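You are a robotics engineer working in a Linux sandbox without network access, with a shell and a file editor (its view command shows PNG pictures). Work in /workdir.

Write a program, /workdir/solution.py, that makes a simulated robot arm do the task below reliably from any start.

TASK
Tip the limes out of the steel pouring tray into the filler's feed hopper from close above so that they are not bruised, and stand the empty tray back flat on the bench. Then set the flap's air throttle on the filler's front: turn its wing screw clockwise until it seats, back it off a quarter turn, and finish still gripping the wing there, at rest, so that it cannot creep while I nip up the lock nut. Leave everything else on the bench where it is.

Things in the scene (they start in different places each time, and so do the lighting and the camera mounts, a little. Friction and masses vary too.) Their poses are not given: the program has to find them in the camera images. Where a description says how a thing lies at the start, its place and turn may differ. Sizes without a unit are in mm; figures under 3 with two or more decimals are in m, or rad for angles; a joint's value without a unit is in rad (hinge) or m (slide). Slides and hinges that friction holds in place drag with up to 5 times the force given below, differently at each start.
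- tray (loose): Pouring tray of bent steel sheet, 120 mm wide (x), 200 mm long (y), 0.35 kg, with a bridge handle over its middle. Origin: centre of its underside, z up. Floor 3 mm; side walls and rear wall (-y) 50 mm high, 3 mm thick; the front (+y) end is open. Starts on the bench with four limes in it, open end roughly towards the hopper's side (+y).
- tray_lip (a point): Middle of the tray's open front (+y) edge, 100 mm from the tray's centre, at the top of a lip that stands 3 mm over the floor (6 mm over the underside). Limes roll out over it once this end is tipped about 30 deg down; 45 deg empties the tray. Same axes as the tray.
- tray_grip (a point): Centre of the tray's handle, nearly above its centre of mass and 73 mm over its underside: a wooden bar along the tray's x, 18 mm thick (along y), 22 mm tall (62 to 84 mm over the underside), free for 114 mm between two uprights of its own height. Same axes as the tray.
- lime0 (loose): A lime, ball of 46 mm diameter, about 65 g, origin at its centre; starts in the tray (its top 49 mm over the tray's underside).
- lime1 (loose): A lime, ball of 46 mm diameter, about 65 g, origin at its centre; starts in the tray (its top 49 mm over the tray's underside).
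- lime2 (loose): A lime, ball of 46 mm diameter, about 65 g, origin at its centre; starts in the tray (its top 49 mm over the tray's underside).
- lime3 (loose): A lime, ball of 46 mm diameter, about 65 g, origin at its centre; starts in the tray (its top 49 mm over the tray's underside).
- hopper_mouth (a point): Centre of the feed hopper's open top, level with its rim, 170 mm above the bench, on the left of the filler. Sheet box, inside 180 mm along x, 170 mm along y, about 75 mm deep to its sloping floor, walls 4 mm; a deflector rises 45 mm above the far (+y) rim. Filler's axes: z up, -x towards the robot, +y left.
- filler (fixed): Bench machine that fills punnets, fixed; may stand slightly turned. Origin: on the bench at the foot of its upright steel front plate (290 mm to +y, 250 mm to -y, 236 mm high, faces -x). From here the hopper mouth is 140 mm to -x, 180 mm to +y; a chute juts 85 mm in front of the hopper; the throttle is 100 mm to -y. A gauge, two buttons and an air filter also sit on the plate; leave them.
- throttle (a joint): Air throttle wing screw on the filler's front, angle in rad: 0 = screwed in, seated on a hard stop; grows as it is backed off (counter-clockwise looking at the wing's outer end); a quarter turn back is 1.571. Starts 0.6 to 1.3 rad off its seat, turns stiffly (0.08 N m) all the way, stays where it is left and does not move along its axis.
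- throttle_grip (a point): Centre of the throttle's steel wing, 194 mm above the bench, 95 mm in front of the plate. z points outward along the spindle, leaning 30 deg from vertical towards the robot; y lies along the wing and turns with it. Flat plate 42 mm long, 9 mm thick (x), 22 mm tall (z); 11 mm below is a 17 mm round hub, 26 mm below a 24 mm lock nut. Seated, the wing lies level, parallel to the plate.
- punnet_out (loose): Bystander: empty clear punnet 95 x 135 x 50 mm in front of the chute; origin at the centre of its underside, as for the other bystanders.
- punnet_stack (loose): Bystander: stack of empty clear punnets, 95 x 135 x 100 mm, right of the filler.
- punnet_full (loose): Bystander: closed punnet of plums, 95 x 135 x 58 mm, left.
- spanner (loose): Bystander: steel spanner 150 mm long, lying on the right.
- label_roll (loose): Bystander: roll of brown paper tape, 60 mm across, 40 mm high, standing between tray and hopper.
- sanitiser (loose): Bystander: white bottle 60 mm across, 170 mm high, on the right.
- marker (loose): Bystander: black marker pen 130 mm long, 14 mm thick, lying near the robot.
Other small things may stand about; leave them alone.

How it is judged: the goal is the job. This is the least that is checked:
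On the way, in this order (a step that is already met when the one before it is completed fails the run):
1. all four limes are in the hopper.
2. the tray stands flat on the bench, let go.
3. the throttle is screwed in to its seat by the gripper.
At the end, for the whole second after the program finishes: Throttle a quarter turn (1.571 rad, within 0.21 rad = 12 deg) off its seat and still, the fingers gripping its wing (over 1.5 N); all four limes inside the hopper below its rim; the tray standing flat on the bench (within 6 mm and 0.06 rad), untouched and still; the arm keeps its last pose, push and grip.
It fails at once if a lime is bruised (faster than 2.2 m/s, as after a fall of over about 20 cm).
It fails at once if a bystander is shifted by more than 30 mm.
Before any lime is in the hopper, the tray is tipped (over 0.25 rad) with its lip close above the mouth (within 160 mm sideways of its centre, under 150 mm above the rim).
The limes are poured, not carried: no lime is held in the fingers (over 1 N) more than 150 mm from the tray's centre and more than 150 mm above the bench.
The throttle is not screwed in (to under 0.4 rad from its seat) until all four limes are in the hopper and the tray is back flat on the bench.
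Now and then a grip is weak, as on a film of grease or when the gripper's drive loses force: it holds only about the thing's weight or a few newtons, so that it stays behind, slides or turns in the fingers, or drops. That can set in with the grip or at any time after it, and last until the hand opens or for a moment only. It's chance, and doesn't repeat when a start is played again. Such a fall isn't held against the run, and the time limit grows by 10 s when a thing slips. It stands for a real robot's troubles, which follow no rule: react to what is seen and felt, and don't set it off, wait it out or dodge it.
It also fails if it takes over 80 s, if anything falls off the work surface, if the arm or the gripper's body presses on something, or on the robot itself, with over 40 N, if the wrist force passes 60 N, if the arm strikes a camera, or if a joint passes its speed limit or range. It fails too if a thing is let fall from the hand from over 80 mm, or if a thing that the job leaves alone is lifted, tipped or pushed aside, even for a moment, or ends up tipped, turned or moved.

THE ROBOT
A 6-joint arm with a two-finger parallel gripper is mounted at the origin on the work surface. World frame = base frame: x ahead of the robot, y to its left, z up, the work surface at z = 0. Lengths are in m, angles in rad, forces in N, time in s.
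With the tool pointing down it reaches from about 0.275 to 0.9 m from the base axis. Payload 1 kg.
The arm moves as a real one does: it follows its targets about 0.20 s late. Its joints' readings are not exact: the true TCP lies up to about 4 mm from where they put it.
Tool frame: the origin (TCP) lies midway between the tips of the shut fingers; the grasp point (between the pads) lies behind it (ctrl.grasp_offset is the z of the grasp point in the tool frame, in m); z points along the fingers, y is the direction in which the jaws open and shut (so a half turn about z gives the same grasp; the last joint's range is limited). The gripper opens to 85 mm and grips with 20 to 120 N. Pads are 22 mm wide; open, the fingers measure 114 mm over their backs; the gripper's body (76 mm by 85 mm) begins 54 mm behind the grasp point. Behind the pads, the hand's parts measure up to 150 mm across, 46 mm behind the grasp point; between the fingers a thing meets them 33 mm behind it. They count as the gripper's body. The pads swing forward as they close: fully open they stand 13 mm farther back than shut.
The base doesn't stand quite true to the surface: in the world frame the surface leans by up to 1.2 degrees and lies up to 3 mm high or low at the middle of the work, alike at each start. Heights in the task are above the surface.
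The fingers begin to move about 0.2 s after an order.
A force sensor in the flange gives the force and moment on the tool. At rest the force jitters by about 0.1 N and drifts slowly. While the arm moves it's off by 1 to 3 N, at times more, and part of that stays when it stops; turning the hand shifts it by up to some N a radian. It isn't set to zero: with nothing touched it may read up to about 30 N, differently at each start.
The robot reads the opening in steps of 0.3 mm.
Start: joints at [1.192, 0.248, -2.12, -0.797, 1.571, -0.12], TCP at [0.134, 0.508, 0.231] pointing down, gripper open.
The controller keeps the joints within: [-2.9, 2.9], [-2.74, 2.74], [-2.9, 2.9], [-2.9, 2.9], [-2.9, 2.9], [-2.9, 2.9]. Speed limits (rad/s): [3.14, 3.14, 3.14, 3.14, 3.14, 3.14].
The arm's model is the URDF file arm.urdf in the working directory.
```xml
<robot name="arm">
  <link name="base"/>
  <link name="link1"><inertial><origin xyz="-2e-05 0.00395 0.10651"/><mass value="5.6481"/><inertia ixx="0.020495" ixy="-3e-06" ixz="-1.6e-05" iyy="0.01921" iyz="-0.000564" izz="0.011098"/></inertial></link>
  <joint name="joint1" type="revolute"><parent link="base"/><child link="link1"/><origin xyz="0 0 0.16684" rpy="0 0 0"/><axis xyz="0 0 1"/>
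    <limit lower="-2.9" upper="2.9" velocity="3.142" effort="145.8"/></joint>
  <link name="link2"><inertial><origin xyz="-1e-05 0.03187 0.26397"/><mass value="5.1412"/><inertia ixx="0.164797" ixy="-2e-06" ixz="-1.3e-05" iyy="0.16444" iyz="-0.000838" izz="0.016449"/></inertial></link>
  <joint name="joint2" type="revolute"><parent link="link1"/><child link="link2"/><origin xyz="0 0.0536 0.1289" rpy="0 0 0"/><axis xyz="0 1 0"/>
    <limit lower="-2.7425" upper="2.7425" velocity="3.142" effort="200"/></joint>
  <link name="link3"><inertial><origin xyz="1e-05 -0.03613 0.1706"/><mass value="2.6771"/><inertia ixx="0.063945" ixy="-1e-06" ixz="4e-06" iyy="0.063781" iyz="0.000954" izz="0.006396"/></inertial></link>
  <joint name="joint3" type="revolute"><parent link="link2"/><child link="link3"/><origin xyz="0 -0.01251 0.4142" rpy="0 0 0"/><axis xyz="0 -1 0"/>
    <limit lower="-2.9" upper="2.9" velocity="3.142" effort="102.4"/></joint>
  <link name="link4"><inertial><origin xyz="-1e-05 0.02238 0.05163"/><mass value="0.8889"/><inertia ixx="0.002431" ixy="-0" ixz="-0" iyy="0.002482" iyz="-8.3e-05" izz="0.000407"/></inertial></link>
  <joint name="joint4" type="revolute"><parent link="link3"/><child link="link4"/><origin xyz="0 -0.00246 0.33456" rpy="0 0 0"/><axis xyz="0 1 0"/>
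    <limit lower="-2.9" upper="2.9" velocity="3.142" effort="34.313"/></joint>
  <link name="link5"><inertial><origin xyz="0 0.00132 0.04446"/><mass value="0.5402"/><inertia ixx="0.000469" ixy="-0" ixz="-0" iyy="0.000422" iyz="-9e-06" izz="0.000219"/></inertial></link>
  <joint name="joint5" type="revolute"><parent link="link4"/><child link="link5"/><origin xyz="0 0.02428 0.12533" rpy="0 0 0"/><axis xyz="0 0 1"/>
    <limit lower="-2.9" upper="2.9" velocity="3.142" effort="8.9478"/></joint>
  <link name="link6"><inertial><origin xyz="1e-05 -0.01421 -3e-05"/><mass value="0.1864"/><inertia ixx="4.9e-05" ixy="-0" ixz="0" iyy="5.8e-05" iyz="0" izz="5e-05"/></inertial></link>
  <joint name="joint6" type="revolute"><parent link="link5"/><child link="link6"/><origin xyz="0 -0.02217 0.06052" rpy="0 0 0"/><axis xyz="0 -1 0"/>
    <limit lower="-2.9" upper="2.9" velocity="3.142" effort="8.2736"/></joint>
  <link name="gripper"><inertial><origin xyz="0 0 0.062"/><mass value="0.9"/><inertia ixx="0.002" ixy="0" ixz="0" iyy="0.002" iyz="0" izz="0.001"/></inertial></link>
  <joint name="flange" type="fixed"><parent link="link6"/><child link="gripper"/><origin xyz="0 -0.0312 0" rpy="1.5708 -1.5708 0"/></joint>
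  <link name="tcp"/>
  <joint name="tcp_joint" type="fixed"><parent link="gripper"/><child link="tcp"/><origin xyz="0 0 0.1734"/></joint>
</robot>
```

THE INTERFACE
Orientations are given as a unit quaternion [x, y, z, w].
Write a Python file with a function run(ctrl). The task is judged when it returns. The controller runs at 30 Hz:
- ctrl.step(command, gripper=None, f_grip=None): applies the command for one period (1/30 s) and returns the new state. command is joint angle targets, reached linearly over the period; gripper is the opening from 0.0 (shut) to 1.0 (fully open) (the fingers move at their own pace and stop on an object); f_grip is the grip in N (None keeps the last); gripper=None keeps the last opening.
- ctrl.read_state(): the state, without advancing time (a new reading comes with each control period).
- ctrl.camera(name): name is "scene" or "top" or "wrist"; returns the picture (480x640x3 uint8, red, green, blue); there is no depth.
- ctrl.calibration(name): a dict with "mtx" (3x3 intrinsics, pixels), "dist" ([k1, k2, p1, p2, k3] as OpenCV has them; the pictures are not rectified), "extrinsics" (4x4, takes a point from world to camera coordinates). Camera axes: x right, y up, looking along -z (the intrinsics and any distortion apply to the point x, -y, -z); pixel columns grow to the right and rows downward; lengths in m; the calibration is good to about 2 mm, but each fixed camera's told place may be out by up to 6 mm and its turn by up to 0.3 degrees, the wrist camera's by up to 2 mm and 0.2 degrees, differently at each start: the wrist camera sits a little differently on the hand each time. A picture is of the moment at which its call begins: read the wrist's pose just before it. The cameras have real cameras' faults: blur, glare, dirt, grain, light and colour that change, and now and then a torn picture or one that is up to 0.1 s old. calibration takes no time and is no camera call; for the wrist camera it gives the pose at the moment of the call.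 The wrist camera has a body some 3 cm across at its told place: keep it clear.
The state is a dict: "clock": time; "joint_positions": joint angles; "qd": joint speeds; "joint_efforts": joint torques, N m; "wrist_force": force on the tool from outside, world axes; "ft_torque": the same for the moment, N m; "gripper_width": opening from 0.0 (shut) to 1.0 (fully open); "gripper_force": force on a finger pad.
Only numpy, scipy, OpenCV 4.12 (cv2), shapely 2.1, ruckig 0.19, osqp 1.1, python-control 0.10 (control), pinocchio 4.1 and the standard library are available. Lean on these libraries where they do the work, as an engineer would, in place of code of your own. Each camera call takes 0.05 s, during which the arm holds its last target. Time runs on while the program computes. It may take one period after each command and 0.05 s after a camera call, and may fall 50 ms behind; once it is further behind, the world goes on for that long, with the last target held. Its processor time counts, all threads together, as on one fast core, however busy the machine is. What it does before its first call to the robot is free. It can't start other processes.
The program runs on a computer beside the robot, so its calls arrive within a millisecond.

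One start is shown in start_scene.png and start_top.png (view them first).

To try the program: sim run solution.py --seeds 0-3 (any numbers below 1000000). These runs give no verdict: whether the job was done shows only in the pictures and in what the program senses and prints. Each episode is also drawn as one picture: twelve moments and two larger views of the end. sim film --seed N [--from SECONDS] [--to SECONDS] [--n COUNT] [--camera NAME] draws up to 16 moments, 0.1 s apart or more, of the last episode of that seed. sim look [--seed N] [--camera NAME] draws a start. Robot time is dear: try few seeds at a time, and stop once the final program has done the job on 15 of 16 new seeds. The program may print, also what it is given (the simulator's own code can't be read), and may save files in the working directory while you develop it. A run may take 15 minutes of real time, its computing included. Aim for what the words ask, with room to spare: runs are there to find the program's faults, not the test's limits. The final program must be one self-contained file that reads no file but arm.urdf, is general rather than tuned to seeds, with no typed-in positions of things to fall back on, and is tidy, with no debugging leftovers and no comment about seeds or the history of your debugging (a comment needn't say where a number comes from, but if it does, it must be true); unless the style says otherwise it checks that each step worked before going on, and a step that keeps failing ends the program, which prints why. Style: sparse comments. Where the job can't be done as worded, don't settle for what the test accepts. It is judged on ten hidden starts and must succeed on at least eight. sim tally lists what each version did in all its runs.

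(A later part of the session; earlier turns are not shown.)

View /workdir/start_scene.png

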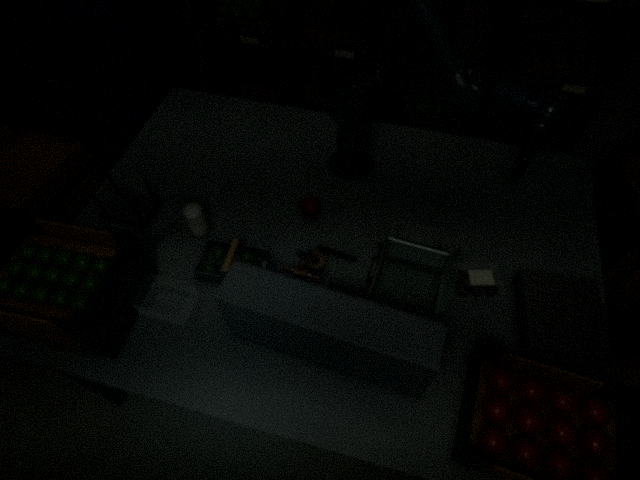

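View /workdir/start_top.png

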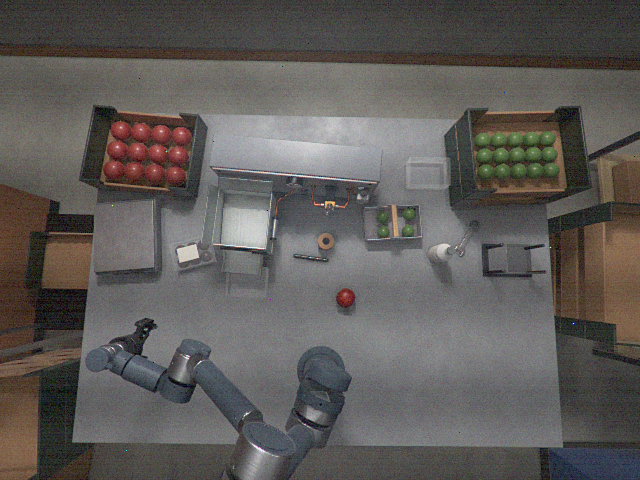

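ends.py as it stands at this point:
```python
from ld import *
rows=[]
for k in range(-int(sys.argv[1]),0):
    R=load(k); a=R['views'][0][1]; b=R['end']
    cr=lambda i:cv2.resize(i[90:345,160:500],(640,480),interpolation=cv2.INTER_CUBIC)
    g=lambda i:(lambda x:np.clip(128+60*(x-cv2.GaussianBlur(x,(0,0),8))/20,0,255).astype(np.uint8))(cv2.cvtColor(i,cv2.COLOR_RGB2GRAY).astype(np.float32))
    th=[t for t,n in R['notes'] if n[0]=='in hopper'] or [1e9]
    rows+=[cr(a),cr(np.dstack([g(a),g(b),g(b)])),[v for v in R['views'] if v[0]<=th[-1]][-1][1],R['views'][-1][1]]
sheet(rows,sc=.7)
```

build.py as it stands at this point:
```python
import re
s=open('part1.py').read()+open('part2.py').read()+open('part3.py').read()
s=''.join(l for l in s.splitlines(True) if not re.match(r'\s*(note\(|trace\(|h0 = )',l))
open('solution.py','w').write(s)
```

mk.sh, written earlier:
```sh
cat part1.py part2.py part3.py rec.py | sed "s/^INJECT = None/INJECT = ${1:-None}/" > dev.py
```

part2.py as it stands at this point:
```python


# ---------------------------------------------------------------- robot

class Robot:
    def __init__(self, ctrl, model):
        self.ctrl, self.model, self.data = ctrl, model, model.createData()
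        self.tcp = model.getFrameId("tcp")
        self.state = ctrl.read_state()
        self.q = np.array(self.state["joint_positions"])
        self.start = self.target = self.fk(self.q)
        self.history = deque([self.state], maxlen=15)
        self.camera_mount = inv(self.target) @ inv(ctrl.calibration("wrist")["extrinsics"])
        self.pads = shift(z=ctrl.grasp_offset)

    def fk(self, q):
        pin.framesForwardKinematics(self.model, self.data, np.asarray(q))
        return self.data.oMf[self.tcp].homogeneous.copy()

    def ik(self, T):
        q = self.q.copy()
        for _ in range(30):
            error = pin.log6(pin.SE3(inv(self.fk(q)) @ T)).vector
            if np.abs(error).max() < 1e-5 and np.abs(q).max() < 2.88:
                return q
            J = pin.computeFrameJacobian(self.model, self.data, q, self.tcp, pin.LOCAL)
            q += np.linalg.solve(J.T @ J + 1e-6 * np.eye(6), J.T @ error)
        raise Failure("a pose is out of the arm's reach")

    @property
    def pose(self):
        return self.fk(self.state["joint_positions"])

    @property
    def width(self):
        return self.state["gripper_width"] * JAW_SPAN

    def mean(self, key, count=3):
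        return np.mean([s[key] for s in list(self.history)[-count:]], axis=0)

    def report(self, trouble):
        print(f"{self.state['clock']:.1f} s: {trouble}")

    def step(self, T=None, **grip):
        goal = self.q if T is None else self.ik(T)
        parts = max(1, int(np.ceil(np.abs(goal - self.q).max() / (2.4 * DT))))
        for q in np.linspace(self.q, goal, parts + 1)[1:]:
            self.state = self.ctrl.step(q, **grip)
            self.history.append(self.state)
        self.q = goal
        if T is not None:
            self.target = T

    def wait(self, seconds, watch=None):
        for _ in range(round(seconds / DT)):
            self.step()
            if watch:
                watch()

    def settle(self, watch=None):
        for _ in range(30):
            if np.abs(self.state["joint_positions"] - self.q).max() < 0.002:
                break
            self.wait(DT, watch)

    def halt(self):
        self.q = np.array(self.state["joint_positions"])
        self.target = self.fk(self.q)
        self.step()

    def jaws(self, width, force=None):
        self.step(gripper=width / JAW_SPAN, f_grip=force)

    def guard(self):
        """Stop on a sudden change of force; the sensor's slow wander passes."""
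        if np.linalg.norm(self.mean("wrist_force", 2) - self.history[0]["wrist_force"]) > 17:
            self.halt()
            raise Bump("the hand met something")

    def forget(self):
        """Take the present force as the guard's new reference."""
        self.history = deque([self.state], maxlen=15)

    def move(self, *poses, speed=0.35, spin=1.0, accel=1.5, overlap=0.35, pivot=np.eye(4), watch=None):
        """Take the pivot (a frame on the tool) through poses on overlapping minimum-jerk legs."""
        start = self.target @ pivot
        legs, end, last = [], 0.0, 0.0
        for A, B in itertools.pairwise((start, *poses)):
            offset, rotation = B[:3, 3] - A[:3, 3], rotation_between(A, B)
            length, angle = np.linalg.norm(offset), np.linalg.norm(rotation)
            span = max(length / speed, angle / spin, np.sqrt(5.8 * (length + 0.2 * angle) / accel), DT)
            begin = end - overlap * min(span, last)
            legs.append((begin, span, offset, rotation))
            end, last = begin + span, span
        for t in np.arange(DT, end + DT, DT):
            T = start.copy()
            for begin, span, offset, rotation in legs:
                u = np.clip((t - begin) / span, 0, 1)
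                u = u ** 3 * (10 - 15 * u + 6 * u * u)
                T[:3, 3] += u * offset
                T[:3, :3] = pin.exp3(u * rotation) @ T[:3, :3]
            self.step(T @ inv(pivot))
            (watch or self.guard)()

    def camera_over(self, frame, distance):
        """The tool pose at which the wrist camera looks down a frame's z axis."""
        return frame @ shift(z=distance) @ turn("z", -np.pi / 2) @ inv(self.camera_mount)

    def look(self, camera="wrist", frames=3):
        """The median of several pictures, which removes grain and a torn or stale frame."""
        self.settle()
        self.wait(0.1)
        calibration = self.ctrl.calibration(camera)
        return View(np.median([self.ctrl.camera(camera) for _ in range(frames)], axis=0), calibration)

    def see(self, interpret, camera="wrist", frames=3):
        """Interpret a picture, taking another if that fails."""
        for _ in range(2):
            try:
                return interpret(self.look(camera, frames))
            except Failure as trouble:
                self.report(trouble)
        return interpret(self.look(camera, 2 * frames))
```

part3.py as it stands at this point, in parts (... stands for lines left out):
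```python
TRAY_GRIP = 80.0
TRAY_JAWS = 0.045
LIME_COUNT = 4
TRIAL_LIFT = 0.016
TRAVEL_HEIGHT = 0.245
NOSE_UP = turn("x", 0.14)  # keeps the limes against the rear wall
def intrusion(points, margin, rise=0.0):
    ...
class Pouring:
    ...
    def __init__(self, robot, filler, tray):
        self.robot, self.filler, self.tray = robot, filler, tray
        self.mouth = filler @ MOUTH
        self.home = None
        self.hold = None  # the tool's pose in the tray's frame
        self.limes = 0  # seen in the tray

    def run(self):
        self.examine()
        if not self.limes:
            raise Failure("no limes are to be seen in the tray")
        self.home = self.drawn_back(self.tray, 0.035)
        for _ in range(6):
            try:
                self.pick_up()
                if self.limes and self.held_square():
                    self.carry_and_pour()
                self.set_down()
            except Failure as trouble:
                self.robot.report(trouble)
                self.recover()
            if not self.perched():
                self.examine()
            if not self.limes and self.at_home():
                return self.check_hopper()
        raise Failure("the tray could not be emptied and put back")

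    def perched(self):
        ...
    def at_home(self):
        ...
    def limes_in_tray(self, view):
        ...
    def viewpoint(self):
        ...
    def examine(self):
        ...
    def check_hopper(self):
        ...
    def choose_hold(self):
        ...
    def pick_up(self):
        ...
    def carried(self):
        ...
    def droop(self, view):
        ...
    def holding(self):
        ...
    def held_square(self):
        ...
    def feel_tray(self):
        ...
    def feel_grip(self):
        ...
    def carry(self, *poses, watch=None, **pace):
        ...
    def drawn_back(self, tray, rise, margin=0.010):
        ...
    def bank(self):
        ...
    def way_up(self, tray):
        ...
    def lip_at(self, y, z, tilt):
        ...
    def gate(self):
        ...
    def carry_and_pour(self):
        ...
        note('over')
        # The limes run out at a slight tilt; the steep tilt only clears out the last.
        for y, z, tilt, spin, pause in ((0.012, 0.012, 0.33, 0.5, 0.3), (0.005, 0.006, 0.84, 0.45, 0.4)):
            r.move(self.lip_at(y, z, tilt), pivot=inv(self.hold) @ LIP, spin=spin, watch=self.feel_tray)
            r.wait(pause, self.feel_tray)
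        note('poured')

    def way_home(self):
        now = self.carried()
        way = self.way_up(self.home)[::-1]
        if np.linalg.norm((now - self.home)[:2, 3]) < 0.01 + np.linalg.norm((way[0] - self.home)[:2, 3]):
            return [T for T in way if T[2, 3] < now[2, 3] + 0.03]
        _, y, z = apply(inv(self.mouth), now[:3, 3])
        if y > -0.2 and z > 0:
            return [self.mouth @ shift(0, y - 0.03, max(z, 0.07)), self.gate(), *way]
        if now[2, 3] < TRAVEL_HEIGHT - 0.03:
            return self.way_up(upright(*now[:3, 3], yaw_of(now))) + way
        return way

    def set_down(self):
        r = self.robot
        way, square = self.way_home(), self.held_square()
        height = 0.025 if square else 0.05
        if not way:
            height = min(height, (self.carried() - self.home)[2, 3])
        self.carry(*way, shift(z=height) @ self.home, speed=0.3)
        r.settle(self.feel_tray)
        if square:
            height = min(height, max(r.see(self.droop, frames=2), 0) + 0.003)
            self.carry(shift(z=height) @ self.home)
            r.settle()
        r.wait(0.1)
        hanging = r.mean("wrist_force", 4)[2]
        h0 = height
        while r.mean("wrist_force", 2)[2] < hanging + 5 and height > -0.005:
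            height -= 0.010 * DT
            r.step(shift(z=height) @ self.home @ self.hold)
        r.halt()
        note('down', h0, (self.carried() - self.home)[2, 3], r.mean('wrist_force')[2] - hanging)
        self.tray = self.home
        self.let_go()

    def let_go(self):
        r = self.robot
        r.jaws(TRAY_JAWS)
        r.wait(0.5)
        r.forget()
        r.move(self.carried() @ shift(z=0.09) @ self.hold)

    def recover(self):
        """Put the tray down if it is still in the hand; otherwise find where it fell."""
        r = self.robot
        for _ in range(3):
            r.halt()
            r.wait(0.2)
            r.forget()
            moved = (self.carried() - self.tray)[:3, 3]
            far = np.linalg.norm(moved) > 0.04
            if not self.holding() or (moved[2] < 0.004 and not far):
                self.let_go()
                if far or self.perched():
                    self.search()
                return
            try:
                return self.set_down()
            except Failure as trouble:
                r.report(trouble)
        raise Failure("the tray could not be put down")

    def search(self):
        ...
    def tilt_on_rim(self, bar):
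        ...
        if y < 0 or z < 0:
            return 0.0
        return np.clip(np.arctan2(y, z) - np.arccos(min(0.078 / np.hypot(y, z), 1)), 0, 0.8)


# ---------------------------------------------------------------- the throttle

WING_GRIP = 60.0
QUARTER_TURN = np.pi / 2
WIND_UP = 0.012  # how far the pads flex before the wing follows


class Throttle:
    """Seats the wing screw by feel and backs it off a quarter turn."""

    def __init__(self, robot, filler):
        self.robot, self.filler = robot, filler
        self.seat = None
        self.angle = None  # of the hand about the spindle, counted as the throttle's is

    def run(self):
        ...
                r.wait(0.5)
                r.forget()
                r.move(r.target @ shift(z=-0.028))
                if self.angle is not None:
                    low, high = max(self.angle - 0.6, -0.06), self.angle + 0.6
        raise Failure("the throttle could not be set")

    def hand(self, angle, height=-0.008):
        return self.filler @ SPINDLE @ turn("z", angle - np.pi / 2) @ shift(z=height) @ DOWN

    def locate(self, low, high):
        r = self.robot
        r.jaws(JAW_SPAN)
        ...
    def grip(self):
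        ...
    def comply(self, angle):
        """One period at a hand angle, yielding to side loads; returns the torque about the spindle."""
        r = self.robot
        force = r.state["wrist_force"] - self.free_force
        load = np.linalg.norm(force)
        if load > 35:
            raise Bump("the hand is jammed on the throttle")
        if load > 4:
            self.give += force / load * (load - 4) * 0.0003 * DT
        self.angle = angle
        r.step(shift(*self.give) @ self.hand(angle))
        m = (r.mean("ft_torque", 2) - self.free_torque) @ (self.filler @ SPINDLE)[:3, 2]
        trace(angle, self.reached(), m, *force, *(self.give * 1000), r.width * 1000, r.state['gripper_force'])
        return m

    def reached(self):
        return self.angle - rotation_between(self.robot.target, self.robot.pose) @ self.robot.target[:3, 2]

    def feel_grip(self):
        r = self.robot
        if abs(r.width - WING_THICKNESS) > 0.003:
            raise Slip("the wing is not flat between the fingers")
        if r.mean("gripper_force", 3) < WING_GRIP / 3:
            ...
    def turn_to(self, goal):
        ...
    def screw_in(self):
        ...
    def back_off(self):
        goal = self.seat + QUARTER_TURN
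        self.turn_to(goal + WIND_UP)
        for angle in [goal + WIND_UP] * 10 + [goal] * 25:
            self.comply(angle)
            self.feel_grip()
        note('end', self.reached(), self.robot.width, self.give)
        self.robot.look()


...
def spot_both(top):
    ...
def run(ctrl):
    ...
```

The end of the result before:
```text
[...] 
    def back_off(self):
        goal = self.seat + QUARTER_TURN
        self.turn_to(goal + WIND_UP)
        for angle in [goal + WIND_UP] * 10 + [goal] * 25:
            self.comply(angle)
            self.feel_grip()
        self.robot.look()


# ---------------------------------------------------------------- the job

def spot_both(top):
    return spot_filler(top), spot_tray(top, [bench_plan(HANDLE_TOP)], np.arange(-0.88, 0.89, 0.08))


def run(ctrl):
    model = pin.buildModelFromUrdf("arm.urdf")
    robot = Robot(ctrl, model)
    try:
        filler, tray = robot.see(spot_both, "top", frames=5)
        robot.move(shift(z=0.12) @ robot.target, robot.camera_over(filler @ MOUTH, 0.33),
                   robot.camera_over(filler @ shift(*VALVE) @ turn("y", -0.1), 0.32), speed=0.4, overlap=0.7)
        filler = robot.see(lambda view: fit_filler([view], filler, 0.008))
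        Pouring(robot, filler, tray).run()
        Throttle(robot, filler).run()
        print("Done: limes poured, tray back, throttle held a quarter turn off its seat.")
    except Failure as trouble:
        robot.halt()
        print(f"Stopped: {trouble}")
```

```bash
cd /workdir; python3 - <<'E'
s=open('part2.py').read()
s=s.replace("self.start = self.target =","self.target =").replace("        self.pads = shift(z=ctrl.grasp_offset)\n","")
open('part2.py','w').write(s)
s=open('part3.py').read()
def rep(a,b,new):
    global s
    i=s.index(a); j=s.index(b,i); s=s[:i]+new+s[j:]
s=s.replace('''        if not self.limes:
            raise Failure("no limes are to be seen in the tray")
        self.home = self.drawn_back(self.tray, 0.035)
''','''        self.home, self.limes = self.drawn_back(self.tray, 0.035), LIME_COUNT
''').replace("self.limes = 0  # seen in the tray","self.limes = 0  # in the tray")
s=s.replace("                self.set_down()\n            except","                self.set_down(self.home)\n            except")
i=s.index('    def way_home'); j=s.index('    def let_go')
t=s[i:j].replace('self.home','place').replace('def way_home(self)','def way_down(self, place)').replace('def set_down(self)','def set_down(self, place)').replace('self.way_home()','self.way_down(place)').replace("now[2, 3] + 0.03]","now[2, 3] + 0.005]").replace("y > -0.2 and","y > -0.15 and")
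t=t.replace('        now = self.carried()\n','        """Tray poses from wherever it is being carried to just above a place on the bench."""\n        now = self.carried()\n')
s=s[:i]+t+s[j:]
s=s.replace('''            try:
                return self.set_down()
''','''            nearby = np.linalg.norm(moved[:2]) < 0.1 and not self.perched()
            try:
                return self.set_down(self.drawn_back(self.tray, 0.035) if nearby else self.home)
''')
s=s.replace("        self.robot.look()\n","")
rep('        m = (r.mean("ft_torque"','    def reached','''        trace(angle, self.reached(), (r.mean("ft_torque", 2) - self.free_torque) @ (self.filler @ SPINDLE)[:3, 2], *force, *(self.give * 1000), r.width * 1000, r.state['gripper_force'])
        return (r.mean("ft_torque", 2) - self.free_torque) @ (self.filler @ SPINDLE)[:3, 2]

''')
s=s.replace("self.angle = None  # of the hand about the spindle, counted as the throttle's is\n","self.angle = None  # of the hand about the spindle, counted as the throttle's is\n        self.free_force = self.free_torque = self.give = None\n")
s=s.replace("    def hand(self, angle","    def hand(self, angle").replace("        return self.filler @ SPINDLE @ turn(\"z\", angle","        \"\"\"The tool pose on the spindle's axis with the jaws across a wing at this angle.\"\"\"\n        return self.filler @ SPINDLE @ turn(\"z\", angle")
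s=s.replace("    def reached(self):\n","    def reached(self):\n        \"\"\"The hand's measured angle, which lags the commanded one.\"\"\"\n")
open('part3.py','w').write(s)
s=open('rec.py').read()
s=s.replace("    finally:\n","    finally:\n        View(ctrl.camera('wrist'), ctrl.calibration('wrist'))\n")
open('rec.py','w').write(s)
E
sh mk.sh "('poured',1.9,.26)"; sim run dev.py --seeds 8; sh mk.sh "('spindle',6.3,.3)"; sim run dev.py --seeds 9; sh mk.sh "('seat',1.4,.3)"; sim run dev.py --seeds 278; python3 ends.py 3
```

View /workdir/m.png

```text
seed 8: ran (50.38 s, 0.11 s of it while the program computed)
  peaks (forces smoothed over 0.04 s; joint_speed as a share of its limit): {'wrist_N': 18.38, 'joint_speed': 0.52}
  printed:
    3.1 filler [ 0.6563  0.0489 -0.0012  0.0547]
    4.7 tray [ 0.471  -0.2663 -0.0033 -0.1732] 4
    4.7 lean 0.1197
    8.5 lift 0.0075 0.0012 0.0163 78.2967 5.8454
    11.0 over
    13.8 poured
    inject
    16.4 s: the tray has left the fingers
    20.4 found [ 0.4561 -0.3047 -0.0008 -0.2929] 0.0
    22.1 tray [ 0.457  -0.3048 -0.0043 -0.2914] 0
    22.1 lean 0.1197
    25.9 lift 0.0076 0.0011 0.0166 78.2409 3.688
    30.9 down 0.0104 -0.0004 6.5465
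    33.1 tray [ 0.4726 -0.267  -0.004  -0.1765] 0
    35.3 in hopper 4
    37.1 spindle [ 0.567  -0.0556  0.1891  0.0526] 1.11
    38.4 spindle [ 0.5673 -0.0553  0.1889  0.0481] 1.11
    44.6 seat 0.0058
    48.9 end 1.5701 0.0076 [-0.0008 -0.0008  0.    ]
    Done: limes poured, tray back, throttle held a quarter turn off its seat.
    data/r_228163_889.pkl q3 -2.4619357029907576
seed 8 drawn, picture: /workdir/pics/film_27_8.png
1 run
seed 9: stopped at 32.99 s: the force at the wrist passed 60 N (32.99 s, 0.06 s of it while the program computed)
  peaks (forces smoothed over 0.04 s; joint_speed as a share of its limit): {'wrist_N': 64.12, 'joint_speed': 0.57}
  printed:
    3.1 filler [0.6508 0.1184 0.0035 0.0592]
    4.8 tray [ 0.4822 -0.1502 -0.0019  0.3872] 3
    4.8 lean 0.1197
    8.6 lift 0.0034 0.0029 0.0163 78.2486 6.106
    11.1 over
    13.9 poured
    19.3 down 0.0095 0.0014 6.7141
    21.6 tray [ 0.4838 -0.1514 -0.003   0.387 ] 0
    23.7 in hopper 4
    25.6 spindle [0.5619 0.0126 0.1928 0.0607] 0.81
    27.0 spindle [0.5614 0.0121 0.1909 0.0618] 0.81
    inject
    32.1 s: the wing is not flat between the fingers
seed 9 drawn, picture: /workdir/pics/film_28_9.png
1 run
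seed 278: stopped at 37.91 s: the force at the wrist passed 60 N (37.91 s, 0.06 s of it while the program computed)
  peaks (forces smoothed over 0.04 s; joint_speed as a share of its limit): {'wrist_N': 61.91, 'joint_speed': 0.63}
  printed:
    3.1 filler [ 0.6077  0.0123 -0.0002  0.0143]
    4.8 tray [ 0.4713 -0.1052 -0.0045  0.476 ] 4
    4.8 lean 0.4794
    9.6 lift 0.001 0.002 0.0166 78.2971 7.9548
    13.0 over
    15.8 poured
    21.9 down 0.0085 0.003 5.5375
    24.3 tray [ 0.4716 -0.1049 -0.0044  0.4771] 0
    26.3 in hopper 4
    28.2 spindle [ 0.515  -0.0894  0.1893  0.014 ] 0.79
    29.6 spindle [ 0.5148 -0.0898  0.1886  0.0154] 0.77
    35.3 seat -0.0071
    inject
    37.0 s: the wing is not flat between the fingers
seed 278 drawn, picture: /workdir/pics/film_29_278.png
1 run
```

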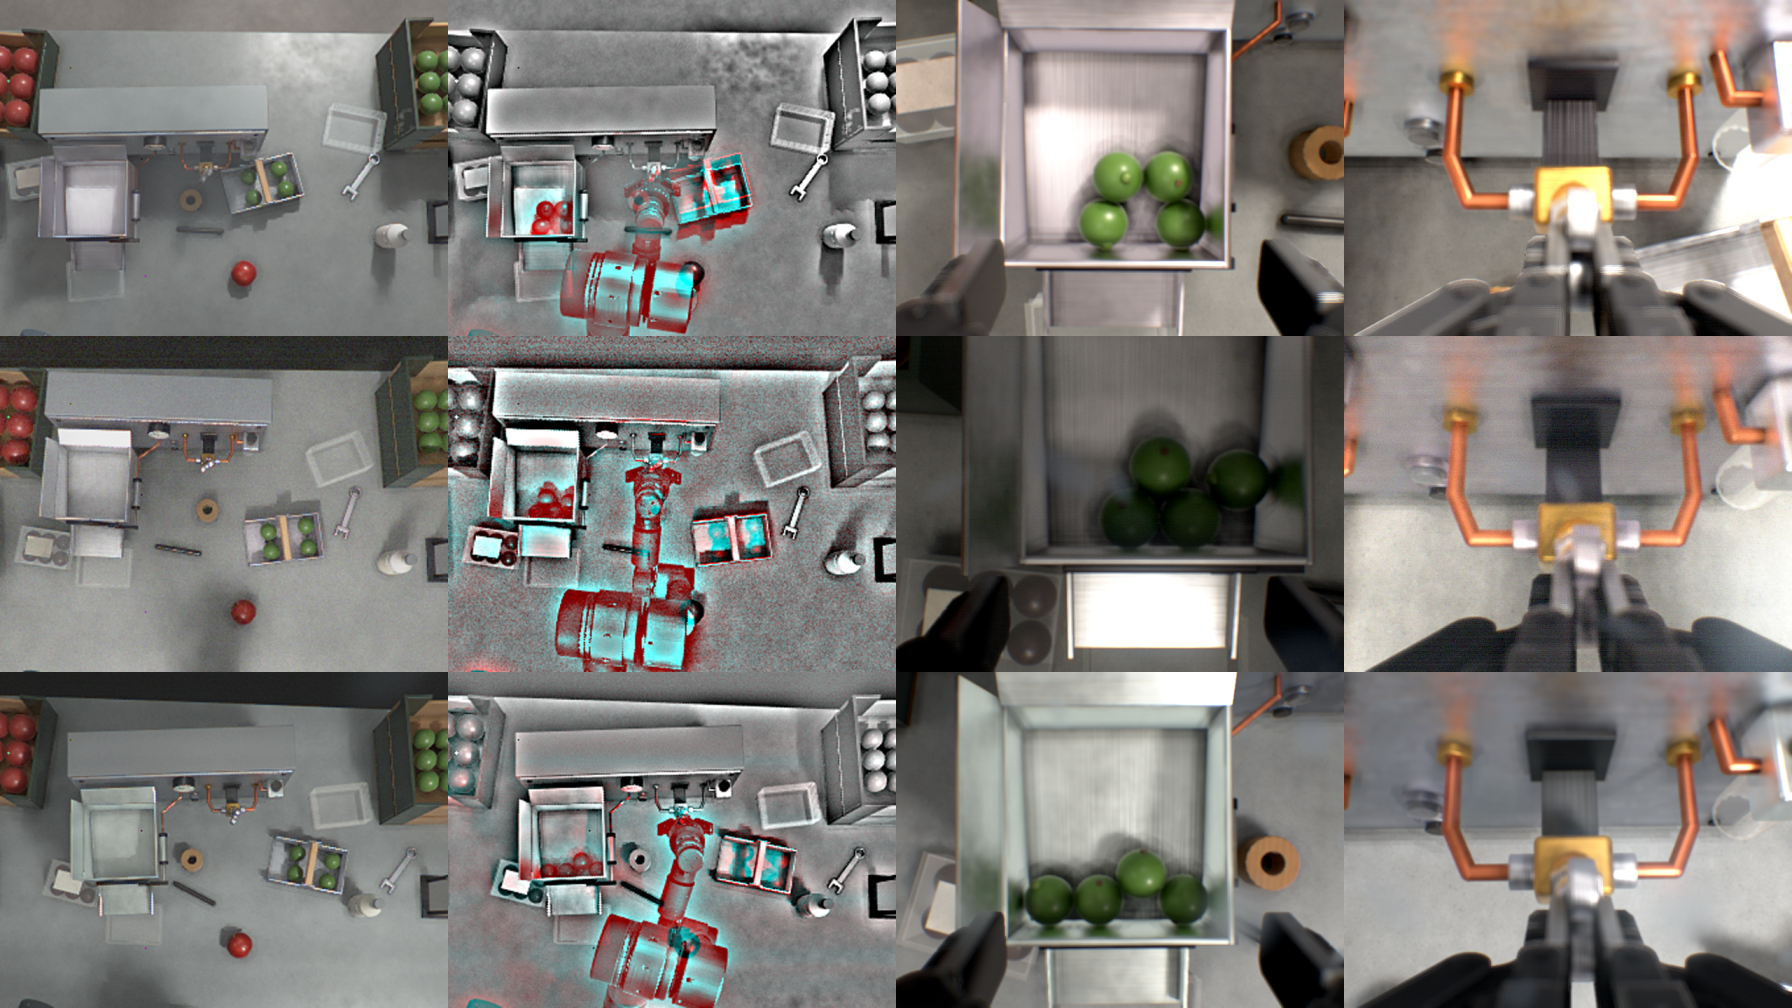

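```bash
cd /workdir; sim film --seed 9 --from 31.7 --to 32.99 --n 12 --camera wrist; grep -n "r.jaws(TRAY_JAWS)\|r.jaws(0.035)\|r.wait(0.5)" part3.py; grep -n -A7 "if INJECT" rec.py
```

```text
picture: /workdir/pics/part_4_9.png
104:        r.jaws(TRAY_JAWS)
227:        r.jaws(TRAY_JAWS)
228:        r.wait(0.5)
310:                r.jaws(0.035)
311:                r.wait(0.5)
334:        r.jaws(0.035)
14:        if INJECT:
15-            t0 = next((t for t, a in _R['notes'] if a[0] == INJECT[0]), None)
16-            if t0 is not None:
17-                t = _R['log'][-1][1]['clock'] - t0 - INJECT[1]
18-                if 0 < t and not hasattr(s, 'a'): s.a = 1; k = dict(gripper=INJECT[2]); print('inject')
19-                if .35 < t and not hasattr(s, 'b'): s.b = 1; k = dict(gripper=0)
20-        st = s.c.step(q, **k); _R['log'].append((np.array(q), st, k)); return st
21-    def read_state(s): return s.c.read_state()
```

View /workdir/pics/part_4_9.png

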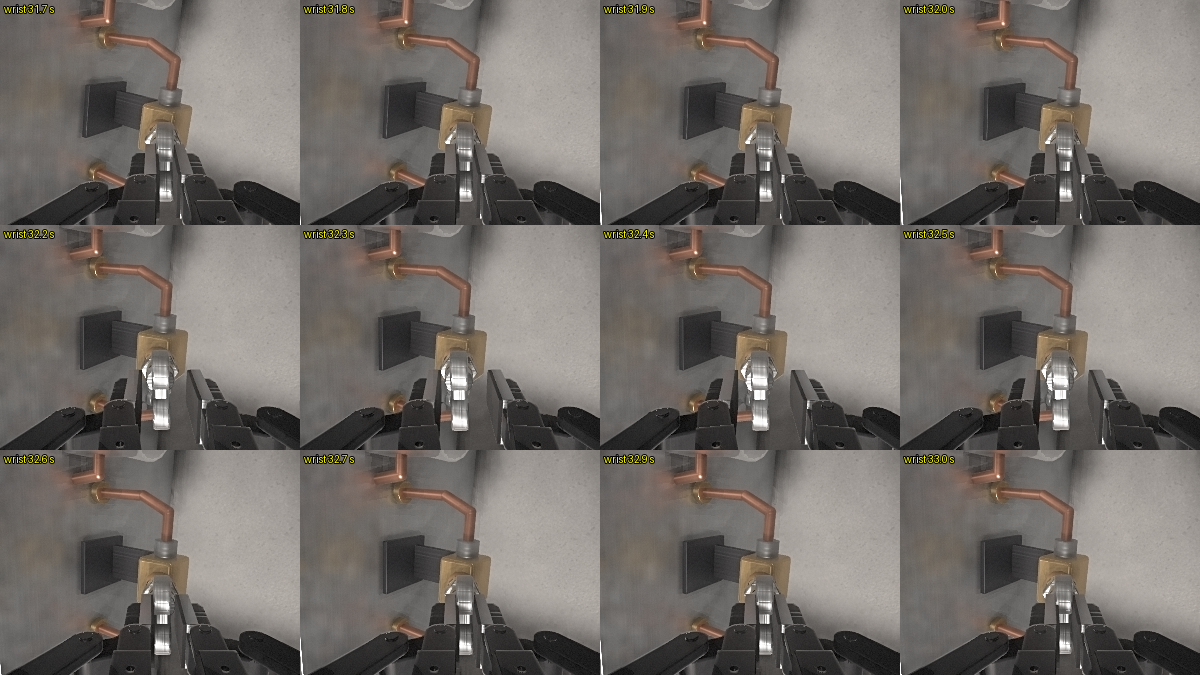

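```bash
cd /workdir; python3 - <<'E'
s=open('part2.py').read()
s=s.replace('''    def guard(self):''','''    def release(self, width):
        """Open the jaws, and make sure of it before the hand moves off."""
        for period in range(45):
            self.jaws(width)
            if period >= 12 and self.width > width - 0.003:
                return self.forget()
        raise Failure("the jaws do not open")

    def guard(self):''')
open('part2.py','w').write(s)
s=open('part3.py').read()
s=s.replace('''        r.jaws(TRAY_JAWS)
        r.wait(0.5)
        r.forget()
''','''        r.release(TRAY_JAWS)
''').replace('''                r.jaws(0.035)
                r.wait(0.5)
                r.forget()
''','''                r.release(WING_JAWS)
''').replace("r.jaws(0.035)","r.jaws(WING_JAWS)").replace("WING_GRIP = 60.0\n","WING_GRIP = 60.0\nWING_JAWS = 0.035\n")
open('part3.py','w').write(s)
s=open('rec.py').read()
s=s.replace("                if 0 < t and not hasattr","                if hasattr(s, 'a') and k: s.b = 1\n                if 0 < t and not hasattr")
open('rec.py','w').write(s)
E
sh mk.sh "('spindle',6.3,.3)"; sim run dev.py --seeds 9; sh mk.sh "('seat',1.4,.3)"; sim run dev.py --seeds 278; python3 ends.py 2
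```

View /workdir/m.png

```text
seed 9: ran (48.82 s, 0.07 s of it while the program computed)
  peaks (forces smoothed over 0.04 s; joint_speed as a share of its limit): {'wrist_N': 12.31, 'joint_speed': 0.58}
  printed:
    3.1 filler [0.6507 0.1184 0.0035 0.0606]
    4.8 tray [ 0.4822 -0.1502 -0.0018  0.3861] 3
    4.8 lean 0.1197
    8.6 lift 0.0034 0.0021 0.0163 78.2281 6.0608
    11.1 over
    13.9 poured
    19.3 down 0.0096 0.0014 5.7312
    21.5 tray [ 0.4838 -0.1514 -0.003   0.386 ] 0
    23.6 in hopper 4
    25.5 spindle [0.5619 0.0127 0.1931 0.0605] 0.81
    26.9 spindle [0.5613 0.0121 0.191  0.0617] 0.81
    inject
    32.0 s: the wing is not flat between the fingers
    34.8 spindle [0.5617 0.0127 0.1922 0.0563] 0.08
    36.9 spindle [0.5614 0.0127 0.1911 0.0516] 0.08
    43.1 seat 0.0041
    47.3 end 1.5784 0.0076 [ 0.0036 -0.0009  0.0042]
    Done: limes poured, tray back, throttle held a quarter turn off its seat.
    data/r_230259_871.pkl q3 -2.4546249773812225
seed 9 drawn, picture: /workdir/pics/film_30_9.png
1 run
seed 278: ran (47.97 s, 0.05 s of it while the program computed)
  peaks (forces smoothed over 0.04 s; joint_speed as a share of its limit): {'wrist_N': 8.79, 'joint_speed': 0.63}
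  printed:
    3.1 filler [0.6077 0.0123 0.     0.0144]
    4.8 tray [ 0.4713 -0.1052 -0.0045  0.476 ] 4
    4.8 lean 0.4794
    9.6 lift 0.001 0.002 0.0166 78.2618 7.839
    13.0 over
    15.8 poured
    21.8 down 0.0083 0.003 5.3859
    24.2 tray [ 0.4716 -0.1049 -0.005   0.4781] 0
    26.1 in hopper 4
    28.0 spindle [ 0.515  -0.0894  0.1892  0.0147] 0.79
    29.5 spindle [ 0.5148 -0.0897  0.1886  0.0148] 0.77
    35.2 seat -0.0063
    inject
    36.9 s: the wing is not flat between the fingers
    39.1 spindle [ 0.5151 -0.0894  0.189   0.0118] 0.7144
    40.6 spindle [ 0.5148 -0.0898  0.1886  0.015 ] 0.6944
    46.5 end 1.5656 0.0076 [0.0003 0.0003 0.0011]
    Done: limes poured, tray back, throttle held a quarter turn off its seat.
    data/r_230338_772.pkl q3 -2.7372819372794264
seed 278 drawn, picture: /workdir/pics/film_31_278.png
1 run
```

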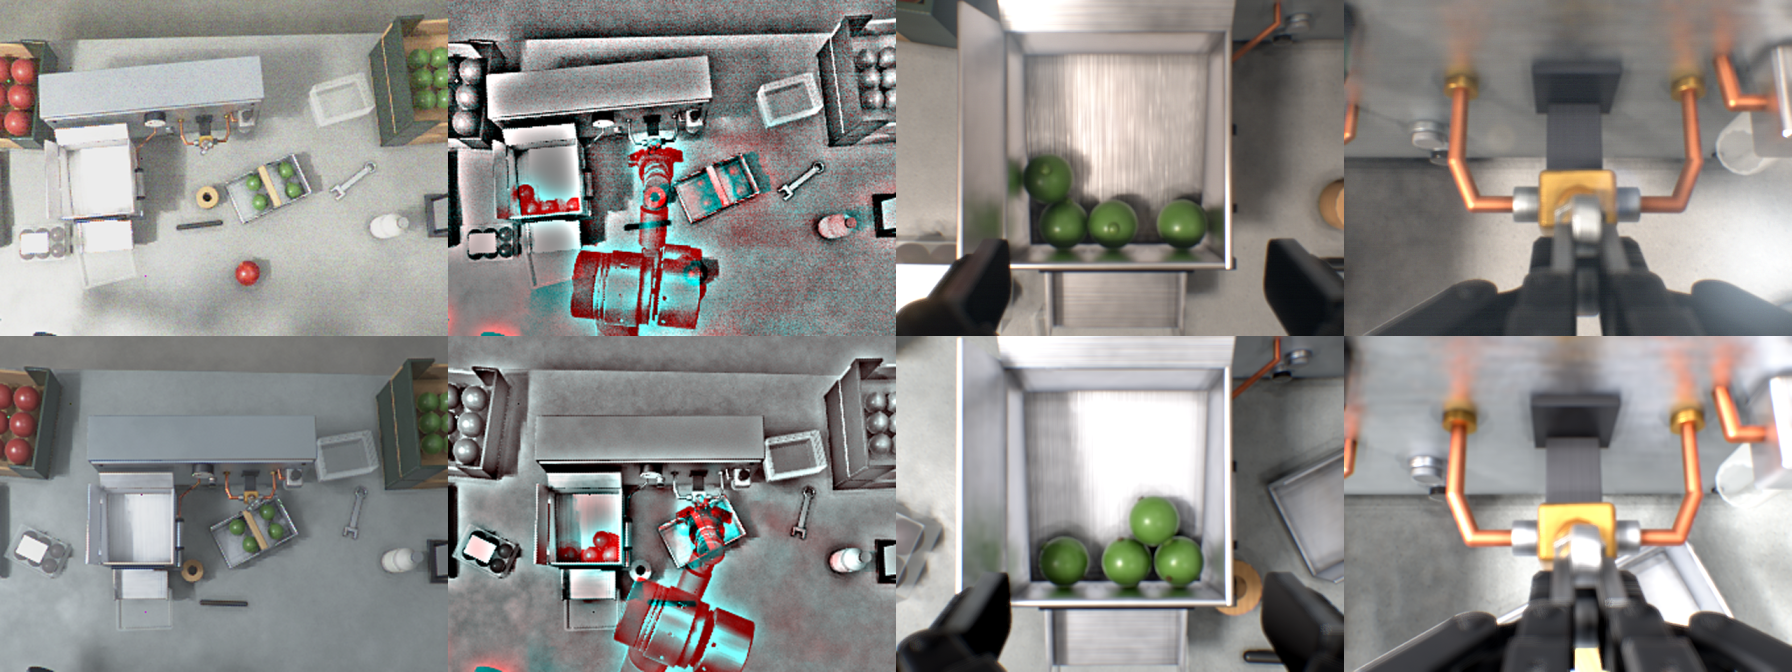

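```bash
cd /workdir; python3 build.py; python3 -m pyflakes solution.py 2>/dev/null; grep -n "note(\|trace(\|h0\|seed" solution.py | grep -v "def "; awk 'length>120' solution.py; wc -l solution.py; sed -n '1,/^# -* robot/p' solution.py; sim run solution.py --seeds 1000-1003
```

```text
803 solution.py
"""Pour the limes into the filler's hopper, put the tray back, then set the air throttle."""
import itertools
from collections import deque

import cv2
import numpy as np
import pinocchio as pin
from scipy.spatial.transform import Rotation

cv2.setNumThreads(1)


class Failure(Exception):
    """A step went wrong."""


class Slip(Failure):
    """The grip no longer holds."""


class Bump(Failure):
    """The hand or its load met something."""


# ---------------------------------------------------------------- geometry

def shift(x=0.0, y=0.0, z=0.0):
    T = np.eye(4)
    T[:3, 3] = x, y, z
    return T


def turn(axis, angle):
    T = np.eye(4)
    T[:3, :3] = Rotation.from_euler(axis, angle).as_matrix()
    return T


def upright(x, y, z, yaw):
    return shift(x, y, z) @ turn("z", yaw)


def yaw_of(T):
    return np.arctan2(T[1, 0], T[0, 0])


def apply(T, points):
    return np.asarray(points, float) @ T[:3, :3].T + T[:3, 3]


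def rotation_between(A, B):
    return Rotation.from_matrix(B[:3, :3] @ A[:3, :3].T).as_rotvec()


inv = np.linalg.inv
DT = 1 / 30
JAW_SPAN = 0.085
DOWN = turn("x", np.pi)

# Tray frame
HANDLE_TOP, HANDLE_THICKNESS = 0.084, 0.018
HANDLE_LENGTH = 0.113  # as it shows between the uprights
LIP = shift(y=0.100)
TRAY_OUTLINE = np.array([(x, y, 0.084 if abs(y) < 0.025 else 0.050)
                         for x in (-0.06, 0.06) for y in np.linspace(-0.1, 0.1, 11)])
LIME_RADIUS = 0.023

# Filler frame
MOUTH = shift(-0.140, 0.180, 0.170)
SPINDLE = shift(-0.095, -0.100, 0.194) @ turn("y", -np.pi / 6)
WING_THICKNESS = 0.009
PIPE_HEIGHT = 0.1464
PIPES = [np.array([(x, -0.100 + side * y, PIPE_HEIGHT) for x, y in
                   ((-0.016, 0.058), (-0.046, 0.058), (-0.0675, 0.049), (-0.0675, 0.033))])
         for side in (-1, 1)]
VALVE = np.array([-0.0675, -0.100, PIPE_HEIGHT])
# What juts out over the bench: reach in x, then extent in y and in z.
FITTINGS = ((-0.120, -0.122, -0.078, 0.160, 0.215),  # wing screw
            (-0.095, -0.135, -0.065, 0.142, 0.170),  # valve, front
            (-0.085, -0.135, -0.065, 0.123, 0.170),  # valve, underside
            (-0.073, -0.165, -0.035, 0.138, 0.155),  # pipes
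            (-0.052, -0.235, -0.180, 0.084, 0.195),  # air filter
            (-0.040, -0.035, 0.090, 0.050, 0.230),  # gauge and buttons
            (0.000, -0.255, 0.290, -0.020, 0.240))  # plate


# ---------------------------------------------------------------- vision

class View:
    """A picture, its calibration, and colour maps that depend little on the lighting."""

    def __init__(self, image, calibration):
        self.calibration = calibration
        self.eye = inv(calibration["extrinsics"])[:3, 3]
        image = image.astype(np.float32)
        grey = np.median(image[::4, ::4].reshape(-1, 3), axis=0) + 1
        self.image = cv2.GaussianBlur(image * (grey.mean() / grey), (0, 0), 0.8)
        r, g, b = cv2.split(self.image)
        level = (r + g + b) / 3 + 20
        self.warm = np.clip((r - b) / level, 0, 0.6) * np.clip(1 + 10 * (r - g) / level, 0, 1)
        self.wood = (r - b) / (grey.mean() + 20)
        self.copper = np.clip((r - g) / level, 0, 0.5)
        self.green = (g - np.maximum(r, b)) / ((r + g + b) / 3 + 4 + 0.1 * grey.mean())

    def project(self, points):
        c = apply(self.calibration["extrinsics"], points)
        x, y = -c[..., 0] / c[..., 2], c[..., 1] / c[..., 2]
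        k1, k2, p1, p2, k3 = self.calibration["dist"]
        r2 = x * x + y * y
        radial = 1 + r2 * (k1 + r2 * (k2 + r2 * k3))
        u = x * radial + 2 * p1 * x * y + p2 * (r2 + 2 * x * x)
        v = y * radial + 2 * p2 * x * y + p1 * (r2 + 2 * y * y)
        K = self.calibration["mtx"]
        return np.stack([K[0, 0] * u + K[0, 2], K[1, 1] * v + K[1, 2]], -1).astype(np.float32)

    def sample(self, layer, points):
        """Values of a picture layer at a two-dimensional array of world points."""
        return cv2.remap(layer, self.project(points), None, cv2.INTER_LINEAR,
                         borderMode=cv2.BORDER_REPLICATE)


class Plan:
    """A grid in the x-y plane of a frame, onto which pictures are rectified."""

    def __init__(self, frame, x_range, y_range, cell):
        self.cell = cell
        x, y = np.meshgrid(np.arange(*x_range, cell), np.arange(*y_range, cell), indexing="ij")
        self.points = apply(frame, np.dstack([x, y, 0 * x]))

    def match(self, values, strokes, yaws):
        """Best fit of a pattern of strokes (from, to, width): score and pose."""
        half = int((max(np.abs(s[:2]).max() for s in strokes) + 0.025) / self.cell)
        # A faint chequer keeps the normalised correlation finite on blank ground.
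        values = (values + 0.03 * (np.indices(values.shape).sum(0) % 2)).astype(np.float32)
        grid = (np.indices((2 * half + 1, 2 * half + 1)).transpose(1, 2, 0) - half) * self.cell
        best = -1.0, None
        for yaw in yaws:
            local, pattern = grid @ turn("z", yaw)[:2, :2], 0
            for a, b, width in strokes:
                a, along = np.array(a), np.subtract(b, a)
                t = np.clip((local - a) @ along / (along @ along), 0, 1)
                distance = np.linalg.norm(local - a - t[..., None] * along, axis=2)
                pattern = np.maximum(pattern, np.clip(0.5 + (width / 2 - distance) / (2 * self.cell), 0, 1))
            scores = cv2.matchTemplate(values, pattern.astype(np.float32), cv2.TM_CCOEFF_NORMED)
            _, score, _, (j, i) = cv2.minMaxLoc(scores)
            if score > best[0]:
                best = score, upright(*self.points[i + half, j + half], yaw)
        return best


def bench_plan(height):
    """The part of the bench in front of the robot that the arm can reach."""
    return Plan(shift(z=height), (0.15, 0.85), (-0.50, 0.40), 0.003)


def refine(views, layer, on, off, guess, spread):
    """Adjust an upright pose until the `on` points show a colour and the `off` points don't."""
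    rng = np.random.default_rng(0)
    points = np.vstack([on, off])
    mean, spread = np.array([*guess[:3, 3], yaw_of(guess)]), np.array(spread, float)
    root = np.diag(spread)
    for count in (800, 400, 250, 200, 200, 200, 200):
        trials = mean + rng.standard_normal((count, 4)) @ root.T
        c, s = np.cos(trials[:, 3:]), np.sin(trials[:, 3:])
        x, y, z = points.T
        world = np.dstack([c * x - s * y, s * x + c * y, 0 * c + z]) + trials[:, None, :3]
        values = np.mean([v.sample(getattr(v, layer), world) for v in views], axis=0)
        scores = values[:, :len(on)].mean(1) - values[:, len(on):].mean(1)
        elite = trials[np.argsort(scores)[-20:]]
        mean = elite.mean(0)
        root = np.linalg.cholesky(1.5 * np.cov(elite.T) + np.diag(spread / 100) ** 2)
    return upright(*mean), scores.max()


def spot_filler(top):
    strokes = [(a[:2], b[:2], 0.008) for pipe in PIPES for a, b in itertools.pairwise(pipe - VALVE)]
    strokes.append(((0.014, -0.010), (0.014, 0.010), 0.014))
    centre = np.array([0.028, 0])
    strokes = [(np.array(a) - centre, np.array(b) - centre, w) for a, b, w in strokes]
    plan = bench_plan(PIPE_HEIGHT)
    score, pose = plan.match(top.sample(top.warm, plan.points), strokes, np.arange(-0.24, 0.25, 0.04))
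    if score < 0.4:
        raise Failure("the filler's pipework is not to be seen from above")
    return pose @ shift(*-centre) @ shift(*-VALVE)


def fit_filler(views, guess, doubt):
    on, off = [], []
    for pipe in PIPES:
        for a, b in itertools.pairwise(pipe - VALVE):
            line = np.linspace(a, b, 7)[1:-1]
            side = np.cross(b - a, (0, 0, 1)) / np.linalg.norm(b - a)
            on += [line + k * side for k in (-0.002, 0.002)]
            off += [line + k * side for k in (-0.0052, 0.0052)]
    pose, contrast = refine(views, "copper", np.vstack(on), np.vstack(off), guess @ shift(*VALVE),
                            (doubt, doubt, doubt / 2, 5 * doubt))
    if contrast < 0.06:
        raise Failure("the filler's pipework is not to be seen from the wrist")
    return pose @ shift(*-VALVE)


def spot_tray(view, plans, yaws, least=0.45):
    bar = ((-0.050, 0), (0.050, 0), HANDLE_THICKNESS)
    score, pose = max((plan.match(view.sample(view.warm, plan.points), [bar], yaws) for plan in plans),
                      key=lambda match: match[0])
    if score < least:
        raise Failure("the tray's handle is not to be seen")
    return pose @ shift(z=-HANDLE_TOP)


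def fit_handle(view, guess, spread, start=-0.05):
    """Fit the outline of the handle, from `start` along it to its far end."""
    def outline(margin):
        x, y = HANDLE_LENGTH / 2 + margin, HANDLE_THICKNESS / 2 + margin
        sides = [(u, s * y, 0) for s in (-1, 1) for u in np.linspace(start, 0.05, 12)]
        ends = [(s * x, v, 0) for s in {1, np.sign(start)} for v in np.linspace(-0.005, 0.005, 10)]
        return np.array(sides + ends)

    top = guess @ shift(z=HANDLE_TOP)
    margin = 0.004 * np.linalg.norm(view.eye - top[:3, 3])
    pose, contrast = refine([view], "wood", outline(-margin), outline(margin), top, spread)
    if contrast < 0.04:
        raise Failure("the tray's handle is not clear in the wrist picture")
    return pose @ shift(z=-HANDLE_TOP)


def fit_tray(view, guess):
    plan = Plan(shift(*guess[:3, 3]) @ shift(z=HANDLE_TOP), (-0.13, 0.13), (-0.13, 0.13), 0.002)
    guess = spot_tray(view, [plan], yaw_of(guess) + np.arange(-0.24, 0.25, 0.06))
    return fit_handle(view, guess, (0.002, 0.002, 0.007, 0.03))


def triangulate(views, points):
    """The point nearest to the rays from each view's camera through the matching point."""
    A, b = np.zeros((3, 3)), np.zeros(3)
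    for view, point in zip(views, points):
        ray = (point - view.eye) / np.linalg.norm(point - view.eye)
        across = np.eye(3) - np.outer(ray, ray)
        A, b = A + across, b + across @ view.eye
    return np.linalg.solve(A, b)


def wing_angle(views, spindle, low, high):
    """The throttle's angle, from the edges of the wing's two flat sides."""
    points = np.array([(s * WING_THICKNESS / 2, e * y, 0.005) for s in (-1, 1) for e in (-1, 1)
                       for y in np.linspace(0.009, 0.020, 8)])
    points = points + np.array([[(x, 0, 0)] for x in np.linspace(-0.003, 0.003, 11)])

    def edge_strength(view, angle):
        frame = spindle @ turn("z", angle)
        a, b = (view.sample(view.image, apply(frame @ shift(x=k), points)) for k in (-0.001, 0.001))
        return np.sqrt(np.linalg.norm(a - b, axis=2)).mean(1).max()

    return max(np.arange(low, high, 0.02), key=lambda angle: sum(edge_strength(v, angle) for v in views))


def count_limes(view, plan):
    """How many lime-sized discs fit into the green patches of a plan."""
    green = cv2.GaussianBlur(view.sample(view.green, plan.points), (0, 0), 0.002 / plan.cell)
    mask = (green > max(0.06, 0.25 * np.percentile(green, 98))).astype(np.uint8)
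    outlines, _ = cv2.findContours(1 - np.pad(mask, 1), cv2.RETR_LIST, cv2.CHAIN_APPROX_SIMPLE)
    highlights = [o for o in outlines if cv2.contourArea(o) * plan.cell ** 2 < LIME_RADIUS ** 2]
    mask = cv2.drawContours(np.pad(mask, 1), highlights, -1, 1, cv2.FILLED)
    depth = cv2.distanceTransform(mask, cv2.DIST_L2, 5) * plan.cell
    centres, count = np.argwhere(depth > 0.62 * LIME_RADIUS) * plan.cell, 0
    while len(centres):
        outermost = centres[np.linalg.norm(centres - centres.mean(0), axis=1).argmax()]
        centres = centres[np.linalg.norm(centres - outermost, axis=1) > 1.8 * LIME_RADIUS]
        count += 1
    return count


# ---------------------------------------------------------------- robot
seed 1000: ran (2.63 s)
  peaks (forces smoothed over 0.04 s; joint_speed as a share of its limit): {'wrist_N': 0.1, 'joint_speed': 0.0}
  printed:
    0.1 s: the filler's pipework is not to be seen from above
    0.5 s: the filler's pipework is not to be seen from above
    Stopped: the filler's pipework is not to be seen from above
seed 1001: ran (39.32 s, 0.07 s of it while the program computed)
  peaks (forces smoothed over 0.04 s; joint_speed as a share of its limit): {'wrist_N': 12.58, 'joint_speed': 0.53}
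  printed:
    Done: limes poured, tray back, throttle held a quarter turn off its seat.
seed 1002: ran (47.37 s)
  peaks (forces smoothed over 0.04 s; joint_speed as a share of its limit): {'wrist_N': 9.59, 'joint_speed': 0.6}
  printed:
    8.8 s: the tray slides in the fingers
    Done: limes poured, tray back, throttle held a quarter turn off its seat.
seed 1003: ran (38.4 s, 0.05 s of it while the program computed)
  peaks (forces smoothed over 0.04 s; joint_speed as a share of its limit): {'wrist_N': 16.69, 'joint_speed': 0.48}
  printed:
    Done: limes poured, tray back, throttle held a quarter turn off its seat.
seed 1000 drawn, picture: /workdir/pics/film_35_1000.png
seed 1001 drawn, picture: /workdir/pics/film_35_1001.png
seed 1002 drawn, picture: /workdir/pics/film_35_1002.png
seed 1003 drawn, picture: /workdir/pics/film_35_1003.png
4 run
```

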